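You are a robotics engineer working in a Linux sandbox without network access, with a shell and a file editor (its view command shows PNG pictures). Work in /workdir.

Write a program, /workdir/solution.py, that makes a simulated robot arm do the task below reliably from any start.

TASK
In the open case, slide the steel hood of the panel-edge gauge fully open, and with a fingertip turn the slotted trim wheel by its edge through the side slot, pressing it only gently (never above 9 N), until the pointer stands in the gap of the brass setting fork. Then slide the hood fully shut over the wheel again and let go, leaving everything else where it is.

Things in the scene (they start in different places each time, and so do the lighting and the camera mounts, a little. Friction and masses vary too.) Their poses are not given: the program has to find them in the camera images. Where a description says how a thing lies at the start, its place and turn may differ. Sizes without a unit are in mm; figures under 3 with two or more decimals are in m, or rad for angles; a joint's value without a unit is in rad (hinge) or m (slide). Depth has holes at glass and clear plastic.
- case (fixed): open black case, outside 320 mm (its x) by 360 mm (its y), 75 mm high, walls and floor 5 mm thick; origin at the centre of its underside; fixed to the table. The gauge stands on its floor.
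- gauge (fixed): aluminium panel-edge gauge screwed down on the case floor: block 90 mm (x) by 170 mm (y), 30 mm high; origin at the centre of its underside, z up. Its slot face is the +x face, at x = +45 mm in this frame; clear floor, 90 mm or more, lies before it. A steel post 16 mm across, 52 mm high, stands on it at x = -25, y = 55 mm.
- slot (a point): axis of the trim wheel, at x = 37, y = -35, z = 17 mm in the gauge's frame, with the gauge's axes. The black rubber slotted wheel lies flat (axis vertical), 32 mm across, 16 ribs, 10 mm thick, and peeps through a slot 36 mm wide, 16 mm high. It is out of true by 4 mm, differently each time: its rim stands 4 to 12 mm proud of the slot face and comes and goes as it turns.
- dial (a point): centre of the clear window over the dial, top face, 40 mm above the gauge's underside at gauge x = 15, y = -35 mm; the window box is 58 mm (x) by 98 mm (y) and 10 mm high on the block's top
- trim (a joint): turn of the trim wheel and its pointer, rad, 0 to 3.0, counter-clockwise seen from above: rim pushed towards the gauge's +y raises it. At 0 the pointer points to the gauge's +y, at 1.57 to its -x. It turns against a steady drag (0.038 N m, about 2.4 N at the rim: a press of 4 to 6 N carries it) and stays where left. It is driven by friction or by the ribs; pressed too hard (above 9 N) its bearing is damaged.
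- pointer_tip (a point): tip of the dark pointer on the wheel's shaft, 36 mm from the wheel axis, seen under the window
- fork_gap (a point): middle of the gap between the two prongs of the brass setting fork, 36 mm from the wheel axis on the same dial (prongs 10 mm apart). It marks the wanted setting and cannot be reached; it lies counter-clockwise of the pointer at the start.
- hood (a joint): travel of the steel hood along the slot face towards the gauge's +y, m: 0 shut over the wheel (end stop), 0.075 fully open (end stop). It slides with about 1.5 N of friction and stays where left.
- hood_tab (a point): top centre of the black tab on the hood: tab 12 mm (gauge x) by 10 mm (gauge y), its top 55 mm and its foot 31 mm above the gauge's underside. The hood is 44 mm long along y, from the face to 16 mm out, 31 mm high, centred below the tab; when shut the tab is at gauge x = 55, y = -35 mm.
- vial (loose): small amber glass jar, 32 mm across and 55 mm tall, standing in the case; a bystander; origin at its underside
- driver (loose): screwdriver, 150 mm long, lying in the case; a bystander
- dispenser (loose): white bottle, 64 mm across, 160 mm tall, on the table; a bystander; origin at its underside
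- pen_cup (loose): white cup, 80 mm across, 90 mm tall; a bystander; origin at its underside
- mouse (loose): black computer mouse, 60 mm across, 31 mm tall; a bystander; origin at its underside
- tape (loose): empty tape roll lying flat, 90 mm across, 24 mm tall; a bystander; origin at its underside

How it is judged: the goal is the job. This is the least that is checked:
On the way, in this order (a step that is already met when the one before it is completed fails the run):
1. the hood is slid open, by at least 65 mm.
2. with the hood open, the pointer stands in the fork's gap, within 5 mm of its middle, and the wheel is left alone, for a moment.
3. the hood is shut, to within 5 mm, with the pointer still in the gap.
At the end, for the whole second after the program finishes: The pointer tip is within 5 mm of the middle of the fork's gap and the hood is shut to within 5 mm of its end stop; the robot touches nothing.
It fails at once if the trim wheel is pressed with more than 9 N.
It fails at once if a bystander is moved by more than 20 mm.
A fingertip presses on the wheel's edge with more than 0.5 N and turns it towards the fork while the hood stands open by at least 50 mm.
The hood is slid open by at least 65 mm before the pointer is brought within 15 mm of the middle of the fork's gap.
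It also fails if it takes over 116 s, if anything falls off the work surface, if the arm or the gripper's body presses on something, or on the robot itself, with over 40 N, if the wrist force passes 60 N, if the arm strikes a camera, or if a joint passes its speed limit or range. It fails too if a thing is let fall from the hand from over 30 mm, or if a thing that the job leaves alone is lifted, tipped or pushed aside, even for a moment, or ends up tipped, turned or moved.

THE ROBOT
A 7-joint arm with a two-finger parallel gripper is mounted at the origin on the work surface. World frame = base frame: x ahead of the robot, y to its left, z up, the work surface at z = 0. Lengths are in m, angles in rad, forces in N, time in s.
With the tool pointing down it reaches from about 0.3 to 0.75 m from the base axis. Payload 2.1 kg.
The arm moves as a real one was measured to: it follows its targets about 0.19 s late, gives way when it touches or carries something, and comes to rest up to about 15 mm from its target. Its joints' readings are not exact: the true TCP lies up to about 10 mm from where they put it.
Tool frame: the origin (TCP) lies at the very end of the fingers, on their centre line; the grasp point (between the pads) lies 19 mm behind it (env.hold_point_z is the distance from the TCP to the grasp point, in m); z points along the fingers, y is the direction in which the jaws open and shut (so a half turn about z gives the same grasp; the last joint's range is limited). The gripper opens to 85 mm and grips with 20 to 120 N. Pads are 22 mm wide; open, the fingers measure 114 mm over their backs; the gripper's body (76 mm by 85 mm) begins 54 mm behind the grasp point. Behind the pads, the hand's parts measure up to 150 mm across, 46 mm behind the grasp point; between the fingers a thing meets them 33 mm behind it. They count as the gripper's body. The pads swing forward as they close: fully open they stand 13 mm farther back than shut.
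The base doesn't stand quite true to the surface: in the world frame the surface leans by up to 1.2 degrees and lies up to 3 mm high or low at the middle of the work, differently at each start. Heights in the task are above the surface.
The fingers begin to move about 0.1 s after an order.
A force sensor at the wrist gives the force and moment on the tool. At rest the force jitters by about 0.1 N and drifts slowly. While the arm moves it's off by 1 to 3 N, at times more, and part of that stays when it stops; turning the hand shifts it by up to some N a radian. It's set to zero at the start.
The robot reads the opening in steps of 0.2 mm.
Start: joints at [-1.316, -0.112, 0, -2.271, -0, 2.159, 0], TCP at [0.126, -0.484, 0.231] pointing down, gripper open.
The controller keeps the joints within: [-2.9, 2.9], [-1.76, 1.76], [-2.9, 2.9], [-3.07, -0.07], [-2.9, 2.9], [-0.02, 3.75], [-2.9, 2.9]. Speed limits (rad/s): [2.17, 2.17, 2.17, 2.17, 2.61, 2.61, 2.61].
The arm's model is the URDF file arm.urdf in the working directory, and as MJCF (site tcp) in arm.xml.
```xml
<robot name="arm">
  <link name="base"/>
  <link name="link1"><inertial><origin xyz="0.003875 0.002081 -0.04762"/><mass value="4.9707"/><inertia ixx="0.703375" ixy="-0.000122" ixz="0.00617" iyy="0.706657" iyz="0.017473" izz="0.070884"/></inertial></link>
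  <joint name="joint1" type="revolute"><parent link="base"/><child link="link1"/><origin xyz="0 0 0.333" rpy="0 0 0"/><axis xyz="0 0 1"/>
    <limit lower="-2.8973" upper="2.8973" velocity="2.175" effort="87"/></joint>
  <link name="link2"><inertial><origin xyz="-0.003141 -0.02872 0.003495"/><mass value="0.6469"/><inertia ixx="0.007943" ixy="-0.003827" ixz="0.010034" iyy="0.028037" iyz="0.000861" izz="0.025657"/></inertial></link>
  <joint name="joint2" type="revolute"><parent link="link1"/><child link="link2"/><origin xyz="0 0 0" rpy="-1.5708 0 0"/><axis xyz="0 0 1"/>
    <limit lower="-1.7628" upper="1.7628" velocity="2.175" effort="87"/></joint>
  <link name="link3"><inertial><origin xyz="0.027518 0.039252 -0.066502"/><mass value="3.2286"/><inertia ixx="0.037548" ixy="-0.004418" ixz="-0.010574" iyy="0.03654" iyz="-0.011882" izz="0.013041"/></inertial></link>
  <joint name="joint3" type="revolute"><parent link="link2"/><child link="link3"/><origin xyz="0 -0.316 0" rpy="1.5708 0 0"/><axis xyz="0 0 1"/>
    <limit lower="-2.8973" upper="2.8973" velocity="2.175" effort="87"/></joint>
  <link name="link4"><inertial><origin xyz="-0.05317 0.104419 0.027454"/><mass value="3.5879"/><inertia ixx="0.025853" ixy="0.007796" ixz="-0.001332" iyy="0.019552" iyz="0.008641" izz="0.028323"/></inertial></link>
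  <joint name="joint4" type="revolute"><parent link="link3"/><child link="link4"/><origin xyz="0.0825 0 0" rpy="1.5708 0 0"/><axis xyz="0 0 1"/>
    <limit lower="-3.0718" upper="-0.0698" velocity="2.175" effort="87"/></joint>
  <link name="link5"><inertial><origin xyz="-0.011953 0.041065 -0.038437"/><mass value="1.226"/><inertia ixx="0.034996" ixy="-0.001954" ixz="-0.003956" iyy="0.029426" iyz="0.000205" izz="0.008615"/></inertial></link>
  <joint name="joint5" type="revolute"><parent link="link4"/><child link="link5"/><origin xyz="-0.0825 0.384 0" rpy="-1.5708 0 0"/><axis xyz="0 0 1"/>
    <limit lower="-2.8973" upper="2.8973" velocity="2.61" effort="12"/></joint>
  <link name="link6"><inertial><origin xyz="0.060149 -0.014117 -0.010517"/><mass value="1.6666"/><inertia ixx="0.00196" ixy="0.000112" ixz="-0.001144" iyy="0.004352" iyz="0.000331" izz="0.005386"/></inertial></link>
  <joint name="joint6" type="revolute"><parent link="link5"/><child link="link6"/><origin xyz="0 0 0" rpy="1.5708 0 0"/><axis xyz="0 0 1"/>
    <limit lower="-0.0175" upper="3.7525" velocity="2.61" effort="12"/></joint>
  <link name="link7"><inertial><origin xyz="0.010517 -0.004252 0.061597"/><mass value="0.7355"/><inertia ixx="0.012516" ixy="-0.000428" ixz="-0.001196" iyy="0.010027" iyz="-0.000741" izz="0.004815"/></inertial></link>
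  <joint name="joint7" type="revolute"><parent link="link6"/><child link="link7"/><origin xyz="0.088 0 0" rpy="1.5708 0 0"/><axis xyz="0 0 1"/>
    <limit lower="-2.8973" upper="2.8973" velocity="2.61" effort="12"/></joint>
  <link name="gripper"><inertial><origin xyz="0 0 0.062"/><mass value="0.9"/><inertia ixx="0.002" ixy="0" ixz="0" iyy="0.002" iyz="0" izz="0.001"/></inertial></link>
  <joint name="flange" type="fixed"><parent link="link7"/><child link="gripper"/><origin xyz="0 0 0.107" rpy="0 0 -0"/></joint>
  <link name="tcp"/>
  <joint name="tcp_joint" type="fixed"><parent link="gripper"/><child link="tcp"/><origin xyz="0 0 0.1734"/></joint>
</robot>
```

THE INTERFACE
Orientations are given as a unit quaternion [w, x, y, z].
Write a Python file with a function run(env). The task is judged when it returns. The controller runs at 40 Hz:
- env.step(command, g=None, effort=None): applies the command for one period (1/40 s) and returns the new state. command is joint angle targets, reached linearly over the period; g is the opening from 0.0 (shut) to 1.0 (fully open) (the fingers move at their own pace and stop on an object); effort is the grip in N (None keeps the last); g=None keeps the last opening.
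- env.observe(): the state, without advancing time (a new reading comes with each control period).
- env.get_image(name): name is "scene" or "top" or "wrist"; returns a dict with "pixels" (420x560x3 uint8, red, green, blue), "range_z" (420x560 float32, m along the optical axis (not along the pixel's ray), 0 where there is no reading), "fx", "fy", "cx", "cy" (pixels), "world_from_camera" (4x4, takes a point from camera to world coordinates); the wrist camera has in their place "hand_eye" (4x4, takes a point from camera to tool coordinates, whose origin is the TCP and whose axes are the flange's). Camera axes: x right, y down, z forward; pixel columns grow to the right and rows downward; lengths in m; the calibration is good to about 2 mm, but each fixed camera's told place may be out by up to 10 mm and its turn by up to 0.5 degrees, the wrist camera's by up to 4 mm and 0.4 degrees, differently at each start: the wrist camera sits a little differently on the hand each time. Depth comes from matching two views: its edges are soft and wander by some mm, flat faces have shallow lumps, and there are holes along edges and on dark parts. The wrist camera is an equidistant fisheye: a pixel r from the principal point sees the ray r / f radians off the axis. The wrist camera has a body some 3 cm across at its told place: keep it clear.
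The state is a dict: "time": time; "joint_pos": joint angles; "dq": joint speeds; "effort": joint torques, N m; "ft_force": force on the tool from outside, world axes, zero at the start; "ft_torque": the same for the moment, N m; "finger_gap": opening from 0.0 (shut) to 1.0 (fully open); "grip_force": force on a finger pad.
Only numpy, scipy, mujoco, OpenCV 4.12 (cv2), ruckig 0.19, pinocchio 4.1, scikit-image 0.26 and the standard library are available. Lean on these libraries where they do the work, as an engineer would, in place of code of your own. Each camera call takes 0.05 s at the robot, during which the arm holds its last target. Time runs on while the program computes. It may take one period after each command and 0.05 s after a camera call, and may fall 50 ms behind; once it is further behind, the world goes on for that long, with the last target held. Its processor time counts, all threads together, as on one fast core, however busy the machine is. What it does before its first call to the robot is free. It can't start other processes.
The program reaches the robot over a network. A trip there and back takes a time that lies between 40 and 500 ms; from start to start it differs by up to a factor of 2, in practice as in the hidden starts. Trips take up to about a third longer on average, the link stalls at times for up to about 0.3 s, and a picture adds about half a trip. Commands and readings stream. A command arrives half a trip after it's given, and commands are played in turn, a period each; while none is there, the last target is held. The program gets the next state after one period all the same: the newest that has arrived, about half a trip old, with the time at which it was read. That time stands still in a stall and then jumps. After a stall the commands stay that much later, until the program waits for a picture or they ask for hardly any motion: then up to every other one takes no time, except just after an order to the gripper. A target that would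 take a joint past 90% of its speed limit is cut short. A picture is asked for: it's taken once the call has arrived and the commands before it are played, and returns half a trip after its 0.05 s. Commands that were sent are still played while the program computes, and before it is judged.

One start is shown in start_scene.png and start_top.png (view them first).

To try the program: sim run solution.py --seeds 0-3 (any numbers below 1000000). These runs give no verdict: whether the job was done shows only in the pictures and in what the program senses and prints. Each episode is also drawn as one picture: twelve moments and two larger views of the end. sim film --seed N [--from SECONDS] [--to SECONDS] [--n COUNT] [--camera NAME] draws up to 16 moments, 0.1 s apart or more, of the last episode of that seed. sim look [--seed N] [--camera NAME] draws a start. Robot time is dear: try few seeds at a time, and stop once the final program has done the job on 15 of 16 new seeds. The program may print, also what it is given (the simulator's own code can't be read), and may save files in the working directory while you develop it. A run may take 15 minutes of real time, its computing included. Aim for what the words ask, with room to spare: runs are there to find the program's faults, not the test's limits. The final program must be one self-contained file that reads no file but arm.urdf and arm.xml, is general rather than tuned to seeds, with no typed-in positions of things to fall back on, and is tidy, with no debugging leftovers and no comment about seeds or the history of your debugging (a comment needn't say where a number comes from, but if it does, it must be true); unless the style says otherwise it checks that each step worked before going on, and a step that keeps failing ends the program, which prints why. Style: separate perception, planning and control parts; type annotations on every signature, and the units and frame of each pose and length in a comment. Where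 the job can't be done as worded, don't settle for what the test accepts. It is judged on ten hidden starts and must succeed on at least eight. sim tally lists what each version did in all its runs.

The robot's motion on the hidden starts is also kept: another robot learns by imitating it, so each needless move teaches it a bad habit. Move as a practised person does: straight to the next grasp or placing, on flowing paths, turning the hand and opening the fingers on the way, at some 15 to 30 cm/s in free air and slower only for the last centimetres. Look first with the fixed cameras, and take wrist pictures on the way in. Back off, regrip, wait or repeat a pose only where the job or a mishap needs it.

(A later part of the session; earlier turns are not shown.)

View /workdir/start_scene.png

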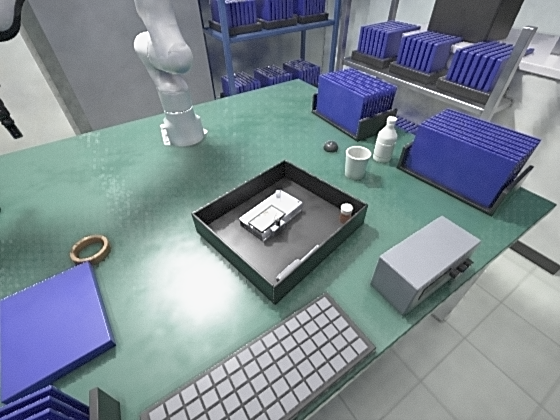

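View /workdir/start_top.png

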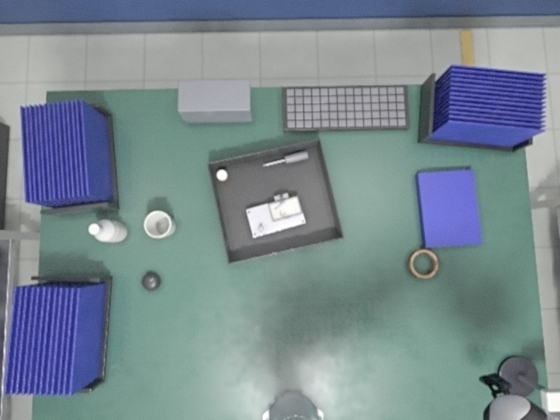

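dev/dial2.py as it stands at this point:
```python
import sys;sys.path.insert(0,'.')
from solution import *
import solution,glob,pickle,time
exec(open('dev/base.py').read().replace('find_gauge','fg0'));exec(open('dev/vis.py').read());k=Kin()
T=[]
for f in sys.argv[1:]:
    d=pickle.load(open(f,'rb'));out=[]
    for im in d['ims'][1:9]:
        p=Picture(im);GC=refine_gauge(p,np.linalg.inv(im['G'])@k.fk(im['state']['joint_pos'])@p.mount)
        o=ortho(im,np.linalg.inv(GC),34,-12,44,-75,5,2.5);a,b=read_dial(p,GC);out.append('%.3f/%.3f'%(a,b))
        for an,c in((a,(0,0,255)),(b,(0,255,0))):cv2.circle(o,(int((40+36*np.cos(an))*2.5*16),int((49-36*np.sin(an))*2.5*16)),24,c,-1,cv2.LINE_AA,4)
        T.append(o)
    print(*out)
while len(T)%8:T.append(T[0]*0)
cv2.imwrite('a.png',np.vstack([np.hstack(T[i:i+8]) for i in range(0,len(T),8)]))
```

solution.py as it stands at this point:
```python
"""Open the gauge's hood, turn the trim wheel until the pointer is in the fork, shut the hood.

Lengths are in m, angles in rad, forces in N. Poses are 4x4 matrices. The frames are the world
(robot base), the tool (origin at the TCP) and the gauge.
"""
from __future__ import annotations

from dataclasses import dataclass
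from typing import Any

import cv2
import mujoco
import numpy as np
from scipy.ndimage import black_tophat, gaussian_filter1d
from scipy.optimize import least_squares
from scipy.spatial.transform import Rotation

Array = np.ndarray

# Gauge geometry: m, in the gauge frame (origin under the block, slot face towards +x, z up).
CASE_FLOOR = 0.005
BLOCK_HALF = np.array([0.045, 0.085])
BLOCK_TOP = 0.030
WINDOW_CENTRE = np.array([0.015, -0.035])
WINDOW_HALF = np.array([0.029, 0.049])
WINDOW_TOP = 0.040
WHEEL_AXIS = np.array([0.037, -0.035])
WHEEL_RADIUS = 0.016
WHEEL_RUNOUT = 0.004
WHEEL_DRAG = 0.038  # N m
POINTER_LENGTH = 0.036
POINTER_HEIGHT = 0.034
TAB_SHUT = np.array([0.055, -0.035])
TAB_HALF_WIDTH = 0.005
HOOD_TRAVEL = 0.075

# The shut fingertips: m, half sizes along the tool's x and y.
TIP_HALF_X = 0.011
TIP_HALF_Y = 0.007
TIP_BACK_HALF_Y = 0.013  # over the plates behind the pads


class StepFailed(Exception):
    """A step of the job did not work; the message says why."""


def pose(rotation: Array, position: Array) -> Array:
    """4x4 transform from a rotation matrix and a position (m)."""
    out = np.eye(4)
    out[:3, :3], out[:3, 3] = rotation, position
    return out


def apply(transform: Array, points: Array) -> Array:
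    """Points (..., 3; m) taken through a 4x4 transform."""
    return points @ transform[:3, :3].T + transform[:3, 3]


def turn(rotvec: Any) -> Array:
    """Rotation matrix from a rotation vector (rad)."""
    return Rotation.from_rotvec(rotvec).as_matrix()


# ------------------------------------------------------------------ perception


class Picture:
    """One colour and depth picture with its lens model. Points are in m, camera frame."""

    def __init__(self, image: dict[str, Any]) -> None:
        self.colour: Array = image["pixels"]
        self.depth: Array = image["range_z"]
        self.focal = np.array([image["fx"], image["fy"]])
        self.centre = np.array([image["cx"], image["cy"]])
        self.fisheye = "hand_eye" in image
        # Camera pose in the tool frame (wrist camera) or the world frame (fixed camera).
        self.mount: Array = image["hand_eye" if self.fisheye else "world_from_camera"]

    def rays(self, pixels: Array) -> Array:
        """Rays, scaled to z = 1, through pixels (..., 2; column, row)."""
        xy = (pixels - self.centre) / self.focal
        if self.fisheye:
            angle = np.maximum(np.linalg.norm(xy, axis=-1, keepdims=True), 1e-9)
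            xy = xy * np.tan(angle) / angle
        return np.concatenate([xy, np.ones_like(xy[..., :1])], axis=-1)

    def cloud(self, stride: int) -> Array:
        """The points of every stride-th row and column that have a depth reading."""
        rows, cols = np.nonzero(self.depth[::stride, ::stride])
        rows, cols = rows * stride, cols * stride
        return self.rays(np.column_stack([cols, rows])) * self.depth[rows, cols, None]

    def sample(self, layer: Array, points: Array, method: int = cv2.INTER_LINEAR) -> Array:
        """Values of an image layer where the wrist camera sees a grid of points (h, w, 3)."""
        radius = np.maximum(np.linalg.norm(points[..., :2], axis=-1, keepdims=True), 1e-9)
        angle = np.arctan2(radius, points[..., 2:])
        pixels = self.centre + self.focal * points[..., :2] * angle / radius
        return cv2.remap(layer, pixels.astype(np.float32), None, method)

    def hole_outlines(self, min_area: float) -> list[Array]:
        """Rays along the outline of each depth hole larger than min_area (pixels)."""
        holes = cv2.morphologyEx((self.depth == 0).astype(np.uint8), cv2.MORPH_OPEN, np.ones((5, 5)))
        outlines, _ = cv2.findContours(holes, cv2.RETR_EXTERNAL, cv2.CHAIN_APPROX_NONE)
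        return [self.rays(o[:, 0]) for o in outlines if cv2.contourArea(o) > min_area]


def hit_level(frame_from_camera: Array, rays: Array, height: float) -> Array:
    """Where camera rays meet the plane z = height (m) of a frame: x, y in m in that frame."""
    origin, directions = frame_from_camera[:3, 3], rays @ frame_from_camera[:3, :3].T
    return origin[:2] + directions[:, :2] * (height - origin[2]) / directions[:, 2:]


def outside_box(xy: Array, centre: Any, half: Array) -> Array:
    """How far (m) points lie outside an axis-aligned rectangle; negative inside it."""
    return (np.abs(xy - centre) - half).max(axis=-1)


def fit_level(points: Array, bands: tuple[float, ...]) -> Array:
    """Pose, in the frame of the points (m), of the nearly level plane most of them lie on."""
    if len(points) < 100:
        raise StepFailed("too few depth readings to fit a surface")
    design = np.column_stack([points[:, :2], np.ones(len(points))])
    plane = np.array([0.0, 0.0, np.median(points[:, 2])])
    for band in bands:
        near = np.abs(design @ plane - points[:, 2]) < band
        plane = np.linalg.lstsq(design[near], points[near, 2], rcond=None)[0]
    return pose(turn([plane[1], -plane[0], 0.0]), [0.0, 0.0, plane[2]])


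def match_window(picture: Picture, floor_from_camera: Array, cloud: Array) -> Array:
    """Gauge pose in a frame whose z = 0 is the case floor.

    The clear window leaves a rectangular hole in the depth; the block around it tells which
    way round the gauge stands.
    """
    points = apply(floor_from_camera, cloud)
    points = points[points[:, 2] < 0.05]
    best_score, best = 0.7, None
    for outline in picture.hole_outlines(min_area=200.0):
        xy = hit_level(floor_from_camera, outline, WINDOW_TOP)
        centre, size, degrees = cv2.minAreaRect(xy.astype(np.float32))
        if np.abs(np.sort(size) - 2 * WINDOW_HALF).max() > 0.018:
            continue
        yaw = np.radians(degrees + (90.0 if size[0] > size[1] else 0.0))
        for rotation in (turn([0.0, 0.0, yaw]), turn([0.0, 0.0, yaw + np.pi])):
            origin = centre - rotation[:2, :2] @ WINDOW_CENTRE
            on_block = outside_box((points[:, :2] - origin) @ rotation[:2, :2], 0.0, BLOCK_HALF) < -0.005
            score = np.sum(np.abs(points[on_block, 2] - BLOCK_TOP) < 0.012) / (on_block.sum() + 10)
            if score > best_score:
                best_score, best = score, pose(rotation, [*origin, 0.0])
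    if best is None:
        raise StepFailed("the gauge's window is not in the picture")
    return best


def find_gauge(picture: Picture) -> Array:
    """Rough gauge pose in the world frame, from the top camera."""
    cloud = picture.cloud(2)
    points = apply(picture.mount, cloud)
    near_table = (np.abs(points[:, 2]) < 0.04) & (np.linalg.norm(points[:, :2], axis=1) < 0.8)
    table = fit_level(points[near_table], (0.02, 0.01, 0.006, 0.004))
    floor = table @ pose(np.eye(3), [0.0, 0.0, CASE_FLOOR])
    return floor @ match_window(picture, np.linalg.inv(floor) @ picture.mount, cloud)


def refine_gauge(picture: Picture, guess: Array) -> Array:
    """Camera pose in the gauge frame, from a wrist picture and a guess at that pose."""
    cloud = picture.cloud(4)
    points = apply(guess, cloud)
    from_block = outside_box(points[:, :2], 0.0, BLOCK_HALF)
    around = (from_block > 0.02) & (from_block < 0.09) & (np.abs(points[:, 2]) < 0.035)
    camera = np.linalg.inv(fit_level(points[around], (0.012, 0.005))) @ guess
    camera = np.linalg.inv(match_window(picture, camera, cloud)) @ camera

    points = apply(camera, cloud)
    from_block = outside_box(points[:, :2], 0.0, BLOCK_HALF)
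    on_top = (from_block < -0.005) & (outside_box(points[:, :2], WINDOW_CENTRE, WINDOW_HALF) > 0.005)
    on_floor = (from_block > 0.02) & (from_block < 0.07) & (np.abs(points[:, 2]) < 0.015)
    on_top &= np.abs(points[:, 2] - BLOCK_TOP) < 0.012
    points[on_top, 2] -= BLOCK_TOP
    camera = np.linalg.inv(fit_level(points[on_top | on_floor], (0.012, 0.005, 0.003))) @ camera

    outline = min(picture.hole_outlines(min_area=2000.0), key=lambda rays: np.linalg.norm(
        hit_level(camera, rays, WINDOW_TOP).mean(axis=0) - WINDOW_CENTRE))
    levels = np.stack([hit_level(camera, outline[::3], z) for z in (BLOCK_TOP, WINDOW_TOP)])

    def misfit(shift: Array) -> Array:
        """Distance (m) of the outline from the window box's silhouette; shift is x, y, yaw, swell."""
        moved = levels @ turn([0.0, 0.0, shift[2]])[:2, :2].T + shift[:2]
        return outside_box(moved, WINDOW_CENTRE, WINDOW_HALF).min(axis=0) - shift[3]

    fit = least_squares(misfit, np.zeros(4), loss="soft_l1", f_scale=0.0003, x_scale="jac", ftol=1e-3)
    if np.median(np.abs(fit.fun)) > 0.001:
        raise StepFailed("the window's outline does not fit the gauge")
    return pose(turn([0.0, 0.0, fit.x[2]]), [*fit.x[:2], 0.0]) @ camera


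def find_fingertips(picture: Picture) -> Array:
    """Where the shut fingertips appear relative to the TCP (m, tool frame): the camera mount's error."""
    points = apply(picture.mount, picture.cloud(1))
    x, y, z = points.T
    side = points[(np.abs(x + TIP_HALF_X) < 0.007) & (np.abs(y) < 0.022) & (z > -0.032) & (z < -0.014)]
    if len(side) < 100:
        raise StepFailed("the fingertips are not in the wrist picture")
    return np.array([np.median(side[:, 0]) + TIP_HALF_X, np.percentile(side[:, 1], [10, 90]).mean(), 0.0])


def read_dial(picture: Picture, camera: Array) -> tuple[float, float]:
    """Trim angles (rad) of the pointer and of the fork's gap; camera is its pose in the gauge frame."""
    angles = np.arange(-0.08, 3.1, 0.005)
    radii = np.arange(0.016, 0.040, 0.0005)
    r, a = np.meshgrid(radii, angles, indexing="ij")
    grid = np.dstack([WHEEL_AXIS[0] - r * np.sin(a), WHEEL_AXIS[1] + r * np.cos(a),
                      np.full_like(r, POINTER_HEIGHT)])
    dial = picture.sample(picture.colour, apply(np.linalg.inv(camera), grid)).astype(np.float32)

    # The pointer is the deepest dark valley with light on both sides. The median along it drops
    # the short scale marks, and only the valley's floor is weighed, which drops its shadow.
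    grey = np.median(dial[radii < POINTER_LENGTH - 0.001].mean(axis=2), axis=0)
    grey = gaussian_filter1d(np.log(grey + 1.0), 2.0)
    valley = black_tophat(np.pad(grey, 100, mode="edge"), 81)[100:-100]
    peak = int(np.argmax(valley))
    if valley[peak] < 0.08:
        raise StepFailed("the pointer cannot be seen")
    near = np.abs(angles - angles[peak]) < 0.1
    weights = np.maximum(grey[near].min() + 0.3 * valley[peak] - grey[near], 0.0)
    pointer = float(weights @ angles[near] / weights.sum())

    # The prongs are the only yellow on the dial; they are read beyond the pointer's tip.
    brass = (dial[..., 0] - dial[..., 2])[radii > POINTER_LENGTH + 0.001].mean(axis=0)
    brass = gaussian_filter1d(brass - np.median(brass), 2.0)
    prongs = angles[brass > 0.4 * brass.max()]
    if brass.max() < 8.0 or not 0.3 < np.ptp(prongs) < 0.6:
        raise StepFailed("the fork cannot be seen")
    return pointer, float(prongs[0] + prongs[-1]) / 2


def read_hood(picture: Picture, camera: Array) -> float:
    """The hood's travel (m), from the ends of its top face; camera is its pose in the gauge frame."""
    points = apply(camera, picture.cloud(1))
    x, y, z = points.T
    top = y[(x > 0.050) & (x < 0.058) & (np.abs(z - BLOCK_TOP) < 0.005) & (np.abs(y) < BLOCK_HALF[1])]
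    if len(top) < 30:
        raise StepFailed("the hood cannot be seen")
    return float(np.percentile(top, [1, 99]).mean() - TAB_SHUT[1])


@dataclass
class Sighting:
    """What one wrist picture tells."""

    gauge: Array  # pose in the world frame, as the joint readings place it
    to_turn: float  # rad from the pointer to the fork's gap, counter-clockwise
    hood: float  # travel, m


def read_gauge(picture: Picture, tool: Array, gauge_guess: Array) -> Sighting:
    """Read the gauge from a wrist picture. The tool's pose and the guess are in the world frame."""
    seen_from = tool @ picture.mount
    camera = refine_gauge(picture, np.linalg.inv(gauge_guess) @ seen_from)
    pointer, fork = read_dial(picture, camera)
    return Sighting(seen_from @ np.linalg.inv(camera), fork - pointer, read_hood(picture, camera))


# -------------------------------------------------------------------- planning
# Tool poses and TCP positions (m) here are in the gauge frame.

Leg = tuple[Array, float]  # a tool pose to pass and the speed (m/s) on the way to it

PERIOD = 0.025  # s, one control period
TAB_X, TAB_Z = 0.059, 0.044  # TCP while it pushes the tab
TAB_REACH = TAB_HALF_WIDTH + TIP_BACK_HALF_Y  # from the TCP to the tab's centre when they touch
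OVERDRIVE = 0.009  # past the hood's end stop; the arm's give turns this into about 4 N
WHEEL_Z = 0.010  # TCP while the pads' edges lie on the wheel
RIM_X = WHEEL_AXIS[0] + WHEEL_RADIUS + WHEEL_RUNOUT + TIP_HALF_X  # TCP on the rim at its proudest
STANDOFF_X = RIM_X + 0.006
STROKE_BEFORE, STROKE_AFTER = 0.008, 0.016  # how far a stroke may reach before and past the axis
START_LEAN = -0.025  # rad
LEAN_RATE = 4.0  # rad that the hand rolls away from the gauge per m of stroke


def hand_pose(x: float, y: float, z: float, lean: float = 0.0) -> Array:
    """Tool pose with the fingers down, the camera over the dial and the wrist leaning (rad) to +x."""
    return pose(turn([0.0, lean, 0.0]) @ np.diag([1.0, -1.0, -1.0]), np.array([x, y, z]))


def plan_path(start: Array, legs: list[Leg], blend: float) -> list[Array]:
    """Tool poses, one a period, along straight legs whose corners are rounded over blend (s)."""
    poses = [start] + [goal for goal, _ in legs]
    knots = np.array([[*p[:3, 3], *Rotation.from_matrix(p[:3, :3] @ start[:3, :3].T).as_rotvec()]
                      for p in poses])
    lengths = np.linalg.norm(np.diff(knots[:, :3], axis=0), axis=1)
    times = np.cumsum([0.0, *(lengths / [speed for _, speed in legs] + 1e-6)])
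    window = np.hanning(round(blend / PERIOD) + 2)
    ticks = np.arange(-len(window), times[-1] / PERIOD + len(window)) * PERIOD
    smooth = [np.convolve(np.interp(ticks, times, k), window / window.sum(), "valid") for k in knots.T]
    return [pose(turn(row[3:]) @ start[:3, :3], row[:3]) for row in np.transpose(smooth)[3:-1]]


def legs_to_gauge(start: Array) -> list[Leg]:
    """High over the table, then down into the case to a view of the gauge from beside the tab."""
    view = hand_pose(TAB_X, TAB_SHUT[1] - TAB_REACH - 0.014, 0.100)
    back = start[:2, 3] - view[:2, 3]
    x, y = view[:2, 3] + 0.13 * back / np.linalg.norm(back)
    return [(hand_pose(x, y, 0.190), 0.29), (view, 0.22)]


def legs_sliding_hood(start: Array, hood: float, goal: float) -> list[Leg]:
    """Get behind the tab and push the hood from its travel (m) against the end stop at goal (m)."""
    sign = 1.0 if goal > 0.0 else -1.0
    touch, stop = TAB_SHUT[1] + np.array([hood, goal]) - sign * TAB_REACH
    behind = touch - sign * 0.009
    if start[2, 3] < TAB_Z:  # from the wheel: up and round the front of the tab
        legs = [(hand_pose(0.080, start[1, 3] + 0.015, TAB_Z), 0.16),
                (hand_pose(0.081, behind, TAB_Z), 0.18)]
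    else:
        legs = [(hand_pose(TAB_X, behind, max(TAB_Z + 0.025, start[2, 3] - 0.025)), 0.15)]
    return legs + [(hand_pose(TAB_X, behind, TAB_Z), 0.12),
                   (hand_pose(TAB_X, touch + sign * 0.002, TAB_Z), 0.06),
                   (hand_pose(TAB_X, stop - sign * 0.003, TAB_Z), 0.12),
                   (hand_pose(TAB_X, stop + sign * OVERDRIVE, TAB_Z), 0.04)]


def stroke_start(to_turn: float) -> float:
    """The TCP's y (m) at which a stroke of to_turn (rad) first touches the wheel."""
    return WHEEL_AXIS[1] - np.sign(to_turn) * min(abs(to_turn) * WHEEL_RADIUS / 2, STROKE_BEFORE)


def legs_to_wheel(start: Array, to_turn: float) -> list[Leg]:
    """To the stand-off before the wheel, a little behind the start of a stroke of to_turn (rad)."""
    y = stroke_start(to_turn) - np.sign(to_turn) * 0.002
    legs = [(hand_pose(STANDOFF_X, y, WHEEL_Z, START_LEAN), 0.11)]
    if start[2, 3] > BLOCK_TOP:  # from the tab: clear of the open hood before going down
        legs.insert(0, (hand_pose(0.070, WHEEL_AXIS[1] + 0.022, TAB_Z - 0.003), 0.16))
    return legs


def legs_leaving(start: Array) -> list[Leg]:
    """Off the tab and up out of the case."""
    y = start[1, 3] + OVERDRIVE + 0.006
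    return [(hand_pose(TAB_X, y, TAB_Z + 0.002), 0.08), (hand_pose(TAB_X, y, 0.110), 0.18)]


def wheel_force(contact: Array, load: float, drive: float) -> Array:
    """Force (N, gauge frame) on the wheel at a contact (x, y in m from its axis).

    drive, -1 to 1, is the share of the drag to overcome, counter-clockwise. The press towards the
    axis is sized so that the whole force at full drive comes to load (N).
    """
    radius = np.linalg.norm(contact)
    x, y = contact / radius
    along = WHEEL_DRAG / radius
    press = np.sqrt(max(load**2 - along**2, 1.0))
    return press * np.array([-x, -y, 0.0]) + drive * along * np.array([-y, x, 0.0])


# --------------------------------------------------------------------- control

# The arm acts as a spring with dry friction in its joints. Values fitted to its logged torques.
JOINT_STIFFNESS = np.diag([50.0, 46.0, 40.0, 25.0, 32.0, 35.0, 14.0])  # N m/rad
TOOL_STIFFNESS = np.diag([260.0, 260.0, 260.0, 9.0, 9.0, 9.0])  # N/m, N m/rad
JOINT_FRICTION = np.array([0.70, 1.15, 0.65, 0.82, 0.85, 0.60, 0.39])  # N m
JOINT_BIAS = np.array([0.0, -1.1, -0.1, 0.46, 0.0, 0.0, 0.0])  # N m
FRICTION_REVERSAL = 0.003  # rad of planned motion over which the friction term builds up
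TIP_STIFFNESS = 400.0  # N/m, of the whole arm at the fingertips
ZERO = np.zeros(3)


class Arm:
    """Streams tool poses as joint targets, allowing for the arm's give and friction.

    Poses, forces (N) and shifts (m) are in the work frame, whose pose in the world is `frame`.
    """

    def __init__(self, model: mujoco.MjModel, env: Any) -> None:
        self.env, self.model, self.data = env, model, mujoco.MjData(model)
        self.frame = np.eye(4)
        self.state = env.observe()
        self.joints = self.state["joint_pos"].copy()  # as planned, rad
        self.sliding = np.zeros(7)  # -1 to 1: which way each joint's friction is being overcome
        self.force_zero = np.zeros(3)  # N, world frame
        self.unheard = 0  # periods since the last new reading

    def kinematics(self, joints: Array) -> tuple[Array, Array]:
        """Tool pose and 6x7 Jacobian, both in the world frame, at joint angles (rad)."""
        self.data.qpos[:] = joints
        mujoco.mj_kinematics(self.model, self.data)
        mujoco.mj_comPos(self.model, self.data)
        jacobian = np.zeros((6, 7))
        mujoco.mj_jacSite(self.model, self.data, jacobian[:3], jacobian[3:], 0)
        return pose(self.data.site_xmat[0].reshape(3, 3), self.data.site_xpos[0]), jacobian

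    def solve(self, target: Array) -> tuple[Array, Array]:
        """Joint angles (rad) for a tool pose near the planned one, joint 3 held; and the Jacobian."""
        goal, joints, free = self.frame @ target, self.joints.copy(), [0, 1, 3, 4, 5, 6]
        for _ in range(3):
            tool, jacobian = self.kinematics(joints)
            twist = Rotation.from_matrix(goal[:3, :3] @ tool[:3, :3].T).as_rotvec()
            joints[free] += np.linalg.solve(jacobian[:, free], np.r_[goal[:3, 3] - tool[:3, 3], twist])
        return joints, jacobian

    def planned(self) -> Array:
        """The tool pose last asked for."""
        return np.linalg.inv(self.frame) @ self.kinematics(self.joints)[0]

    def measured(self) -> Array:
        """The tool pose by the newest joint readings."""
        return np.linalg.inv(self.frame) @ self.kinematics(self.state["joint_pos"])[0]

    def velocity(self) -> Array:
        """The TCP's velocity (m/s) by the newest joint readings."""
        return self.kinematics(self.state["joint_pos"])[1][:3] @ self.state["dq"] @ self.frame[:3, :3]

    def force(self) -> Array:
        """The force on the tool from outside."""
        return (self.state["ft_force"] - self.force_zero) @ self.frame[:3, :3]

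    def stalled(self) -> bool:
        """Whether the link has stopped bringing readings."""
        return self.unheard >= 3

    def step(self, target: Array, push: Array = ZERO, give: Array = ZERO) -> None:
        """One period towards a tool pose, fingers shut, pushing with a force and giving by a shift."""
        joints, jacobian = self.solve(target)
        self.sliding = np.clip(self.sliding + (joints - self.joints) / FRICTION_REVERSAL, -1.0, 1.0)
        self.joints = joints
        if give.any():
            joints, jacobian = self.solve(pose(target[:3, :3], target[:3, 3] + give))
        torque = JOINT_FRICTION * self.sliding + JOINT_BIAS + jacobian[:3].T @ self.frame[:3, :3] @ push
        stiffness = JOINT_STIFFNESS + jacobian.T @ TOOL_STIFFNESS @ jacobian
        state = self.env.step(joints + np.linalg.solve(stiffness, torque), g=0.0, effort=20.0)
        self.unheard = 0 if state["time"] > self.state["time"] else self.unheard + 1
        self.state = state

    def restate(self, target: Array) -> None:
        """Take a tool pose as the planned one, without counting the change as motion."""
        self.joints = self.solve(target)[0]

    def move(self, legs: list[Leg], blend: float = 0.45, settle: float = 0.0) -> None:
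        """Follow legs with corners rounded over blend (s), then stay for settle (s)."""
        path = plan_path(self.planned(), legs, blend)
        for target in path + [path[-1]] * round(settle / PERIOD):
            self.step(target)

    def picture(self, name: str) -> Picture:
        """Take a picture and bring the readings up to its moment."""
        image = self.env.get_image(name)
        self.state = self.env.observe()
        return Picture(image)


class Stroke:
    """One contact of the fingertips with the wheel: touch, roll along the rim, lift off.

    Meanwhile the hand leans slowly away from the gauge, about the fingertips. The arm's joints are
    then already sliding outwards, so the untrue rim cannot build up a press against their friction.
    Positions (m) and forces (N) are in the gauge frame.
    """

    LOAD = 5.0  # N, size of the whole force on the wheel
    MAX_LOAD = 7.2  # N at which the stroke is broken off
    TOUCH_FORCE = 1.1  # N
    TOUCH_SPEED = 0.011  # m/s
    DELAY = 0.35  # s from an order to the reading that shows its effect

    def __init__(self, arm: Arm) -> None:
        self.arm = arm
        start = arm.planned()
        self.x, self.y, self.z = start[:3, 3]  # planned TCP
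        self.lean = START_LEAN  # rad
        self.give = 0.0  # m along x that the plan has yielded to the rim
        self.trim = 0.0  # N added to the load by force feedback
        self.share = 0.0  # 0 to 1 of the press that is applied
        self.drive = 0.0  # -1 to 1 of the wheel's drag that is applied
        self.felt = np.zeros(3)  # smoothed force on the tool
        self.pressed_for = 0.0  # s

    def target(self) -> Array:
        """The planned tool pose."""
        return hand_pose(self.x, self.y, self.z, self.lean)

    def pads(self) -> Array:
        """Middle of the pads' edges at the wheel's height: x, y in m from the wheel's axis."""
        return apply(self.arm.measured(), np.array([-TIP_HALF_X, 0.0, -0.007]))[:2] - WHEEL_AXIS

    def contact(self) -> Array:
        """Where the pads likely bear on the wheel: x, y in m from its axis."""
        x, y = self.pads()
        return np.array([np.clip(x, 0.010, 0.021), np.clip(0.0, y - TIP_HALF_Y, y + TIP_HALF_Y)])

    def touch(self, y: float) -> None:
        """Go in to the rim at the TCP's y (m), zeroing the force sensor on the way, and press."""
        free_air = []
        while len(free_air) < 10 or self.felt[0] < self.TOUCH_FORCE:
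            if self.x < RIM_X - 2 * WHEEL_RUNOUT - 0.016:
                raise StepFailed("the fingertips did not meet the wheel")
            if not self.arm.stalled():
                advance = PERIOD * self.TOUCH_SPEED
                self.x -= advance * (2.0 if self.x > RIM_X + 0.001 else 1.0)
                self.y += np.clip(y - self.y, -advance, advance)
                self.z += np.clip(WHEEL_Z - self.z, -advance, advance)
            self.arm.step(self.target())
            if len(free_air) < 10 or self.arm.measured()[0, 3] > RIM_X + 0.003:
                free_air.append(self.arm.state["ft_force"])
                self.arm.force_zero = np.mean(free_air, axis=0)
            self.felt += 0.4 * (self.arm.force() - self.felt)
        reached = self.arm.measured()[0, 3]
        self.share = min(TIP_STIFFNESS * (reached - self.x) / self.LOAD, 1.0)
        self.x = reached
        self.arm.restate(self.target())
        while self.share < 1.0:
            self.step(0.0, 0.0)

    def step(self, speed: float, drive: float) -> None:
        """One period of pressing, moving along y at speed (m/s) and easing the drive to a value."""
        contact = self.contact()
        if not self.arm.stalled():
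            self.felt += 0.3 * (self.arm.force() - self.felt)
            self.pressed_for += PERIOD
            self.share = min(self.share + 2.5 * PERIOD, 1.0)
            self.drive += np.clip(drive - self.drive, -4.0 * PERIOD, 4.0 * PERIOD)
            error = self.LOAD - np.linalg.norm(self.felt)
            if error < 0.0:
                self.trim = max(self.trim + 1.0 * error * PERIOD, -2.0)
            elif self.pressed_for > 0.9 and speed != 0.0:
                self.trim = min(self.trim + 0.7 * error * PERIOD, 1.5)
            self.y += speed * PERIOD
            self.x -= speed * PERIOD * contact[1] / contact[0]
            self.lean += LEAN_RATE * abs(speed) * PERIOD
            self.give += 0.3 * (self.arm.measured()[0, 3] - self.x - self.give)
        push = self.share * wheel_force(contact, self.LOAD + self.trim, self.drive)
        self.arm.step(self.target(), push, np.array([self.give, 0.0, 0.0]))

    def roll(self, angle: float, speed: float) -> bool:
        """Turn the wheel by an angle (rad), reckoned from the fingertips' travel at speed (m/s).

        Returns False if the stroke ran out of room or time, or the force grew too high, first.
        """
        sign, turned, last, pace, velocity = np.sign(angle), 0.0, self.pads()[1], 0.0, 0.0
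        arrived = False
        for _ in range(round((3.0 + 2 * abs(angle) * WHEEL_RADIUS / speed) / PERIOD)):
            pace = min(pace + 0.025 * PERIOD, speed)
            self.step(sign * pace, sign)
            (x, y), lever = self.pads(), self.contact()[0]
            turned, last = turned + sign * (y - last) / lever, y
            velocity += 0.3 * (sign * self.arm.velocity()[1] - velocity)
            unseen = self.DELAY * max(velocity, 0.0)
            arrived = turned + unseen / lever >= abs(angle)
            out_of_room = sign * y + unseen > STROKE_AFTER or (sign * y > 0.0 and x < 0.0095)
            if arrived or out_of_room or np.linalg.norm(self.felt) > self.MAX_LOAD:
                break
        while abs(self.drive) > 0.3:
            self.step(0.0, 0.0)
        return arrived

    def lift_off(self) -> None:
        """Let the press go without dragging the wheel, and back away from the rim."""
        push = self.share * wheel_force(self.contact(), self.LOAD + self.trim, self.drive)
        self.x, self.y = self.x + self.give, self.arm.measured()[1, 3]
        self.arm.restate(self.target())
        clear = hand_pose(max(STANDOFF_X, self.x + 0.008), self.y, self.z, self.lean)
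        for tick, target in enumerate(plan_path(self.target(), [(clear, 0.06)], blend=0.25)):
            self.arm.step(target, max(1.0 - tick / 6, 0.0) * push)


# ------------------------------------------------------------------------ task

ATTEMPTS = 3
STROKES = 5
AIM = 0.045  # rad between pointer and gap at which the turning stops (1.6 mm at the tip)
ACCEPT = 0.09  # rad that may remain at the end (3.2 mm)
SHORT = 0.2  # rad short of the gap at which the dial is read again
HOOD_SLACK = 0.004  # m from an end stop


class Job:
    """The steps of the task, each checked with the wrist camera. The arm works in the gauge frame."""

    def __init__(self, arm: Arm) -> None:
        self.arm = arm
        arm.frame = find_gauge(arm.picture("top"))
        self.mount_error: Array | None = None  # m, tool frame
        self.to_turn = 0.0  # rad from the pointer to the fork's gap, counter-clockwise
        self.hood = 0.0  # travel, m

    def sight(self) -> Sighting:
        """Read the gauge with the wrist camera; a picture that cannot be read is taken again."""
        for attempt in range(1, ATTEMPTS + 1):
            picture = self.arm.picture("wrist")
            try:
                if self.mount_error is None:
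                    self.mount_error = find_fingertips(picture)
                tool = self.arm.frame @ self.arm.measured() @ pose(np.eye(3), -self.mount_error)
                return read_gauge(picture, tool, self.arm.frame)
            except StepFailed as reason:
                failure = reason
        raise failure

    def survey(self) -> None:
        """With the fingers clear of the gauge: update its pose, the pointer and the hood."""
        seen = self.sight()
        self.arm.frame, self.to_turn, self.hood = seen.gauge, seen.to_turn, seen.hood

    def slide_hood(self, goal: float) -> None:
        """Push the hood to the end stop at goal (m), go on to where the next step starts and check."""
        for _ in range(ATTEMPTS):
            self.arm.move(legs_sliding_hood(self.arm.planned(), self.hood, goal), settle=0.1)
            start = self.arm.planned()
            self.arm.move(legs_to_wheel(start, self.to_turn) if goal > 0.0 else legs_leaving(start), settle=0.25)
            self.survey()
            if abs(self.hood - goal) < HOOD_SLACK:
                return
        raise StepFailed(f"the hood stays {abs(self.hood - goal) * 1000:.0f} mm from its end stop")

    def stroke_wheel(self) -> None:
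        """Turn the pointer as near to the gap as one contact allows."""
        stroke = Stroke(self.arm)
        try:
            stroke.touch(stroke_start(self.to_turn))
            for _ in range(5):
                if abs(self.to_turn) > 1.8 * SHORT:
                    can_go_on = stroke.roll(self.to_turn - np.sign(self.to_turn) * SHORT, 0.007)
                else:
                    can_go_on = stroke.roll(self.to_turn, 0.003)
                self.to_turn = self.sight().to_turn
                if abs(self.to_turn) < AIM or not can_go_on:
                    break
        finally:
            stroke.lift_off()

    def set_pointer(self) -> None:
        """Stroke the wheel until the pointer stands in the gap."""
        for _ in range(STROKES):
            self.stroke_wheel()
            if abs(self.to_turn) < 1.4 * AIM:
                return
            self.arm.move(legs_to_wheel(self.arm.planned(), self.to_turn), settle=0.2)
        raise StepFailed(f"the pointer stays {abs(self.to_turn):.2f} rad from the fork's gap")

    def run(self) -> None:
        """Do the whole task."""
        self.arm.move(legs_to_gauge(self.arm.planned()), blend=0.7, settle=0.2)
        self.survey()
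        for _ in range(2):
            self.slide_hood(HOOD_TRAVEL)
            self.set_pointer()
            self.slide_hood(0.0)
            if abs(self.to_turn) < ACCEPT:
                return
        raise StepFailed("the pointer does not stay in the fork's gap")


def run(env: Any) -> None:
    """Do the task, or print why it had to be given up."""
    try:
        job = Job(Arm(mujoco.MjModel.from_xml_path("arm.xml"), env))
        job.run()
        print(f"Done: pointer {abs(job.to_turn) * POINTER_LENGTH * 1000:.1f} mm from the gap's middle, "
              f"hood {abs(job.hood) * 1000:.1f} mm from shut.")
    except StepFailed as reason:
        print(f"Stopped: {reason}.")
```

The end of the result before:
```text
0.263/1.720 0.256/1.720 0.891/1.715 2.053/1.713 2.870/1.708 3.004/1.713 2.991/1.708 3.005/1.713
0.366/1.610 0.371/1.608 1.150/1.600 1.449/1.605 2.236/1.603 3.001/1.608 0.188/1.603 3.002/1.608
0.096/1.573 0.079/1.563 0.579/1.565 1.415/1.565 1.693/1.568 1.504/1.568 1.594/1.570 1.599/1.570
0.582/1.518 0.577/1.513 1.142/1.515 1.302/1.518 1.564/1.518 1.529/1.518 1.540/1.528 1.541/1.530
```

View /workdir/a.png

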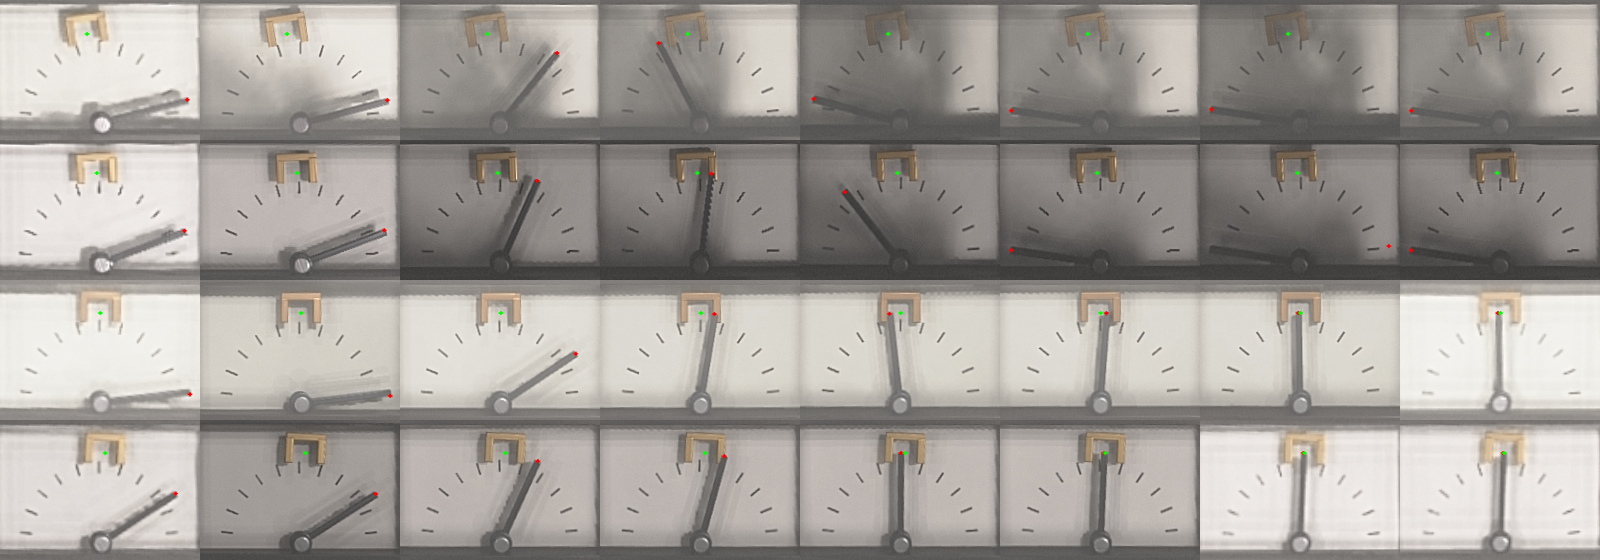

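```bash
cd /workdir; cat > dev/ed.py <<'E'
s=open('/workdir/solution.py').read()
def rep(a,b):
    global s
    assert s.count(a)==1,(s.count(a),a)
    s=s.replace(a,b)
def between(a,b,new):
    global s
    i=s.index(a);j=s.index(b,i);s=s[:i]+new+s[j:]
def save():open('/workdir/solution.py','w').write(s)
E
python - <<'E'
exec(open('dev/ed.py').read())
between("    # The pointer is the deepest","    # The prongs",'''    # The pointer is the deepest dark valley with light on both sides. The median along it drops
    # the short scale marks, and only the valley's floor is weighed, which drops its shadow.
    grey = gaussian_filter1d(np.log(dial[radii < POINTER_LENGTH - 0.001].mean(axis=2) + 1.0), 2.0)
    valleys = black_tophat(np.pad(grey, ((0, 0), (100, 100)), mode="edge"), (1, 81))[:, 100:-100]
    valley = np.median(valleys, axis=0)
    peak = int(np.argmax(valley))
    if valley[peak] < 0.06:
        raise StepFailed("the pointer cannot be seen")
    weights = np.maximum(valley - 0.7 * valley[peak], 0.0) * (np.abs(angles - angles[peak]) < 0.1)
    pointer = float(weights @ angles / weights.sum())

''')
rep("np.arange(-0.08, 3.1, 0.005)","np.arange(-0.12, 3.2, 0.005)")
save()
d=s.replace("    weights = np.maximum(valley","    print('[%.2f %.2f]'%(valley[peak],valley[np.abs(angles-angles[peak])>.25].max()),end='')\n    weights = np.maximum(valley")
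open('dev/sold.py','w').write(d)
E
sed 's/^from solution import/sys.path.insert(0,"dev");from sold import/' dev/dial2.py > dev/dial3.py; python dev/dial3.py data/r_*; mkdir -p data/old; cp data/r_* data/old/; sim run dev/logged.py --seeds 0-3
```

```text
[0.47 0.04][0.52 0.02][0.37 0.09][0.31 0.03][0.20 0.08][0.16 0.03][0.20 0.04][0.16 0.03]0.260/1.720 0.253/1.720 0.891/1.715 2.053/1.713 2.868/1.708 3.001/1.713 2.989/1.708 3.002/1.713
[0.59 0.07][0.65 0.03][0.68 0.10][0.68 0.06][0.49 0.07][0.23 0.05][0.21 0.05][0.23 0.05]0.364/1.610 0.375/1.608 1.150/1.600 1.451/1.605 2.235/1.603 3.000/1.608 2.983/1.603 3.005/1.608
[0.38 0.03][0.37 0.03][0.50 0.02][0.50 0.04][0.50 0.06][0.52 0.04][0.52 0.07][0.46 0.05]0.093/1.573 0.077/1.563 0.579/1.565 1.414/1.565 1.695/1.568 1.507/1.568 1.595/1.570 1.599/1.570
[0.74 0.08][0.67 0.05][0.66 0.14][0.66 0.10][0.69 0.15][0.69 0.13][0.73 0.06][0.74 0.07]0.582/1.518 0.576/1.513 1.143/1.515 1.302/1.518 1.564/1.518 1.529/1.518 1.540/1.528 1.542/1.530
seed 0: ran (19.67 s, 0.12 s of it while the program computed)
  peaks (forces smoothed over 0.04 s; joint_speed as a share of its limit): {'wrist_N': 6.53, 'joint_speed': 0.29}
  printed:
    t=4.4 turn 0.938 hood 1.3 at [ 60.2 -66.8  98.5] shift [ -1.1 -10.2   6.7] F [-8.5 -3.6 -0.4] [1.5 0.1 0. ]
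    t=8.2 turn 0.940 hood 74.8 at [ 72.4 -49.8   8.9] shift [-1.2  4.2 -0.6] F [-8.4 -3.6 -0. ] 
      touch t=9.9 [13.9 -7.5] share 1.00
      roll 0.740 True pads [13.4  0.3] trim -0.2
    t=11.8 turn 0.315 hood 42.7 at [ 61.1 -33.3   9.1] shift [-0.5  0.5 -0.3] F [ 2.7 -1.1  0.1] 
      roll 0.315 True pads [12.4  5.1] trim 0.9
    t=13.6 turn -0.015 hood 44.4 at [ 60.  -29.1   9.1] shift [-0.4  0.4 -0.2] F [ 3.5 -0.8  0.6] 
      peak wheel 6.9
    t=18.2 turn -0.015 hood 0.1 at [ 62.2 -10.9 116.8] shift [ 0.7 -3.1  1.3] F [ 0.   0.2 -0.1] 
    Done: pointer 0.5 mm from the gap's middle, hood 0.1 mm from shut.
    key 502913 gauge [0.62 0.08] yaw 0.12
seed 1: ran (21.23 s, 0.12 s of it while the program computed)
  peaks (forces smoothed over 0.04 s; joint_speed as a share of its limit): {'wrist_N': 6.59, 'joint_speed': 0.33}
  printed:
    t=4.4 turn 1.460 hood 0.3 at [ 58.9 -67.3  98.4] shift [ 12.4 -19.9  10.9] F [ 1.5  5.8 -0.2] [1.8 3.9 0. ]
    t=8.2 turn 1.474 hood 75.3 at [ 72.2 -46.7   7.7] shift [-2.9  3.1 -1.2] F [1.9 5.9 0.5] 
      touch t=9.7 [18.2 -8.1] share 1.00
      roll 1.274 True pads [14.6 12. ] trim 1.0
    t=13.4 turn 0.090 hood 48.6 at [ 61.2 -22.2   9.2] shift [ 0.6 -0.4  0.4] F [3.6 1.  0.4] 
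      roll 0.090 True pads [12.8 13.9] trim 1.5
    t=15.2 turn -0.025 hood 49.0 at [ 60.  -20.9   9.1] shift [ 0.7 -0.4  0.4] F [ 3.8  1.7 -0. ] 
      peak wheel 6.8
    t=19.8 turn -0.026 hood -0.5 at [ 62.5 -10.5 116.7] shift [ 2.3 -3.   1.1] F [-0.1 -0.  -0.6] 
    Done: pointer 0.9 mm from the gap's middle, hood 0.5 mm from shut.
    key 500223 gauge [0.52 0.13] yaw 0.09
seed 2: ran (18.92 s, 0.1 s of it while the program computed)
  peaks (forces smoothed over 0.04 s; joint_speed as a share of its limit): {'wrist_N': 6.71, 'joint_speed': 0.31}
  printed:
    t=3.9 turn 1.245 hood 1.2 at [ 58.8 -66.7  98.5] shift [-4.9 -7.7  2.2] F [-0.2  2.   0.3] [3.1 0.6 0. ]
    t=7.6 turn 1.220 hood 75.4 at [ 72.8 -48.6   8.6] shift [-0.7  3.1 -0.1] F [-0.1  1.9  0.1] 
      touch t=9.2 [14.7 -8.4] share 1.00
      roll 1.020 True pads [13.1  5.8] trim 0.5
    t=11.9 turn 0.128 hood 46.2 at [ 60.4 -27.5   9.5] shift [ 0.1  0.  -0.2] F [ 3.1 -1.6  0.8] 
      roll 0.128 True pads [12.   9.4] trim 0.9
    t=13.0 turn -0.039 hood 47.5 at [ 59.4 -25.3   9.4] shift [ 0.1 -0.2 -0.2] F [ 3.5 -0.2  0.8] 
      peak wheel 6.8
    t=17.5 turn -0.037 hood -0.1 at [ 63.   -8.9 116.2] shift [ 0.9 -2.6  0.3] F [ 0.2  0.2 -0.5] 
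    Done: pointer 1.3 mm from the gap's middle, hood 0.1 mm from shut.
    key 490668 gauge [0.49 0.05] yaw 0.11
seed 3: ran (23.78 s, 0.11 s of it while the program computed)
  peaks (forces smoothed over 0.04 s; joint_speed as a share of its limit): {'wrist_N': 6.2, 'joint_speed': 0.28}
  printed:
    t=3.7 turn 1.463 hood 0.5 at [ 60.3 -64.2  98.4] shift [ 1.8 -4.5 -0.2] F [-2.1  0.1 -0.2] [-0.6  1.5  0. ]
    t=7.5 turn 1.439 hood 38.8 at [ 71.6 -48.3   9.1] shift [0.9 3.6 0.2] F [-2.2  0.  -0.6] 
    t=11.0 turn 1.439 hood 75.2 at [ 71.2 -48.8   8.9] shift [-0.3  0.3 -0.2] F [-1.7  0.1 -0.4] 
      touch t=12.7 [ 12.6 -10.9] share 1.00
      roll 1.239 True pads [13.4  4.6] trim 0.3
    t=15.2 turn 0.462 hood 44.2 at [ 61.  -29.7   9. ] shift [-0.4  0.6 -0.4] F [ 2.2 -1.5 -0.1] 
      roll 0.262 True pads [12.6  8.5] trim 1.1
    t=16.5 turn 0.120 hood 46.4 at [ 59.9 -25.5   8.9] shift [-0.2  0.3 -0.3] F [ 3.2 -0.8  0.6] 
      roll 0.120 True pads [11.5 10.7] trim 1.5
    t=17.8 turn -0.007 hood 47.1 at [ 59.1 -24.3   8.8] shift [-0.2  0.3 -0.3] F [ 4.   0.6 -0. ] 
      peak wheel 6.6
    t=22.3 turn -0.002 hood -0.1 at [ 63.4 -11.4 117.1] shift [-0.5 -2.6  0.4] F [0.  0.2 0.1] 
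    Done: pointer 0.1 mm from the gap's middle, hood 0.1 mm from shut.
    key 483248 gauge [ 0.56 -0.17] yaw 0.13
seed 0 drawn, picture: /workdir/pics/film_18_0.png
seed 1 drawn, picture: /workdir/pics/film_18_1.png
seed 2 drawn, picture: /workdir/pics/film_18_2.png
seed 3 drawn, picture: /workdir/pics/film_18_3.png
4 run
```

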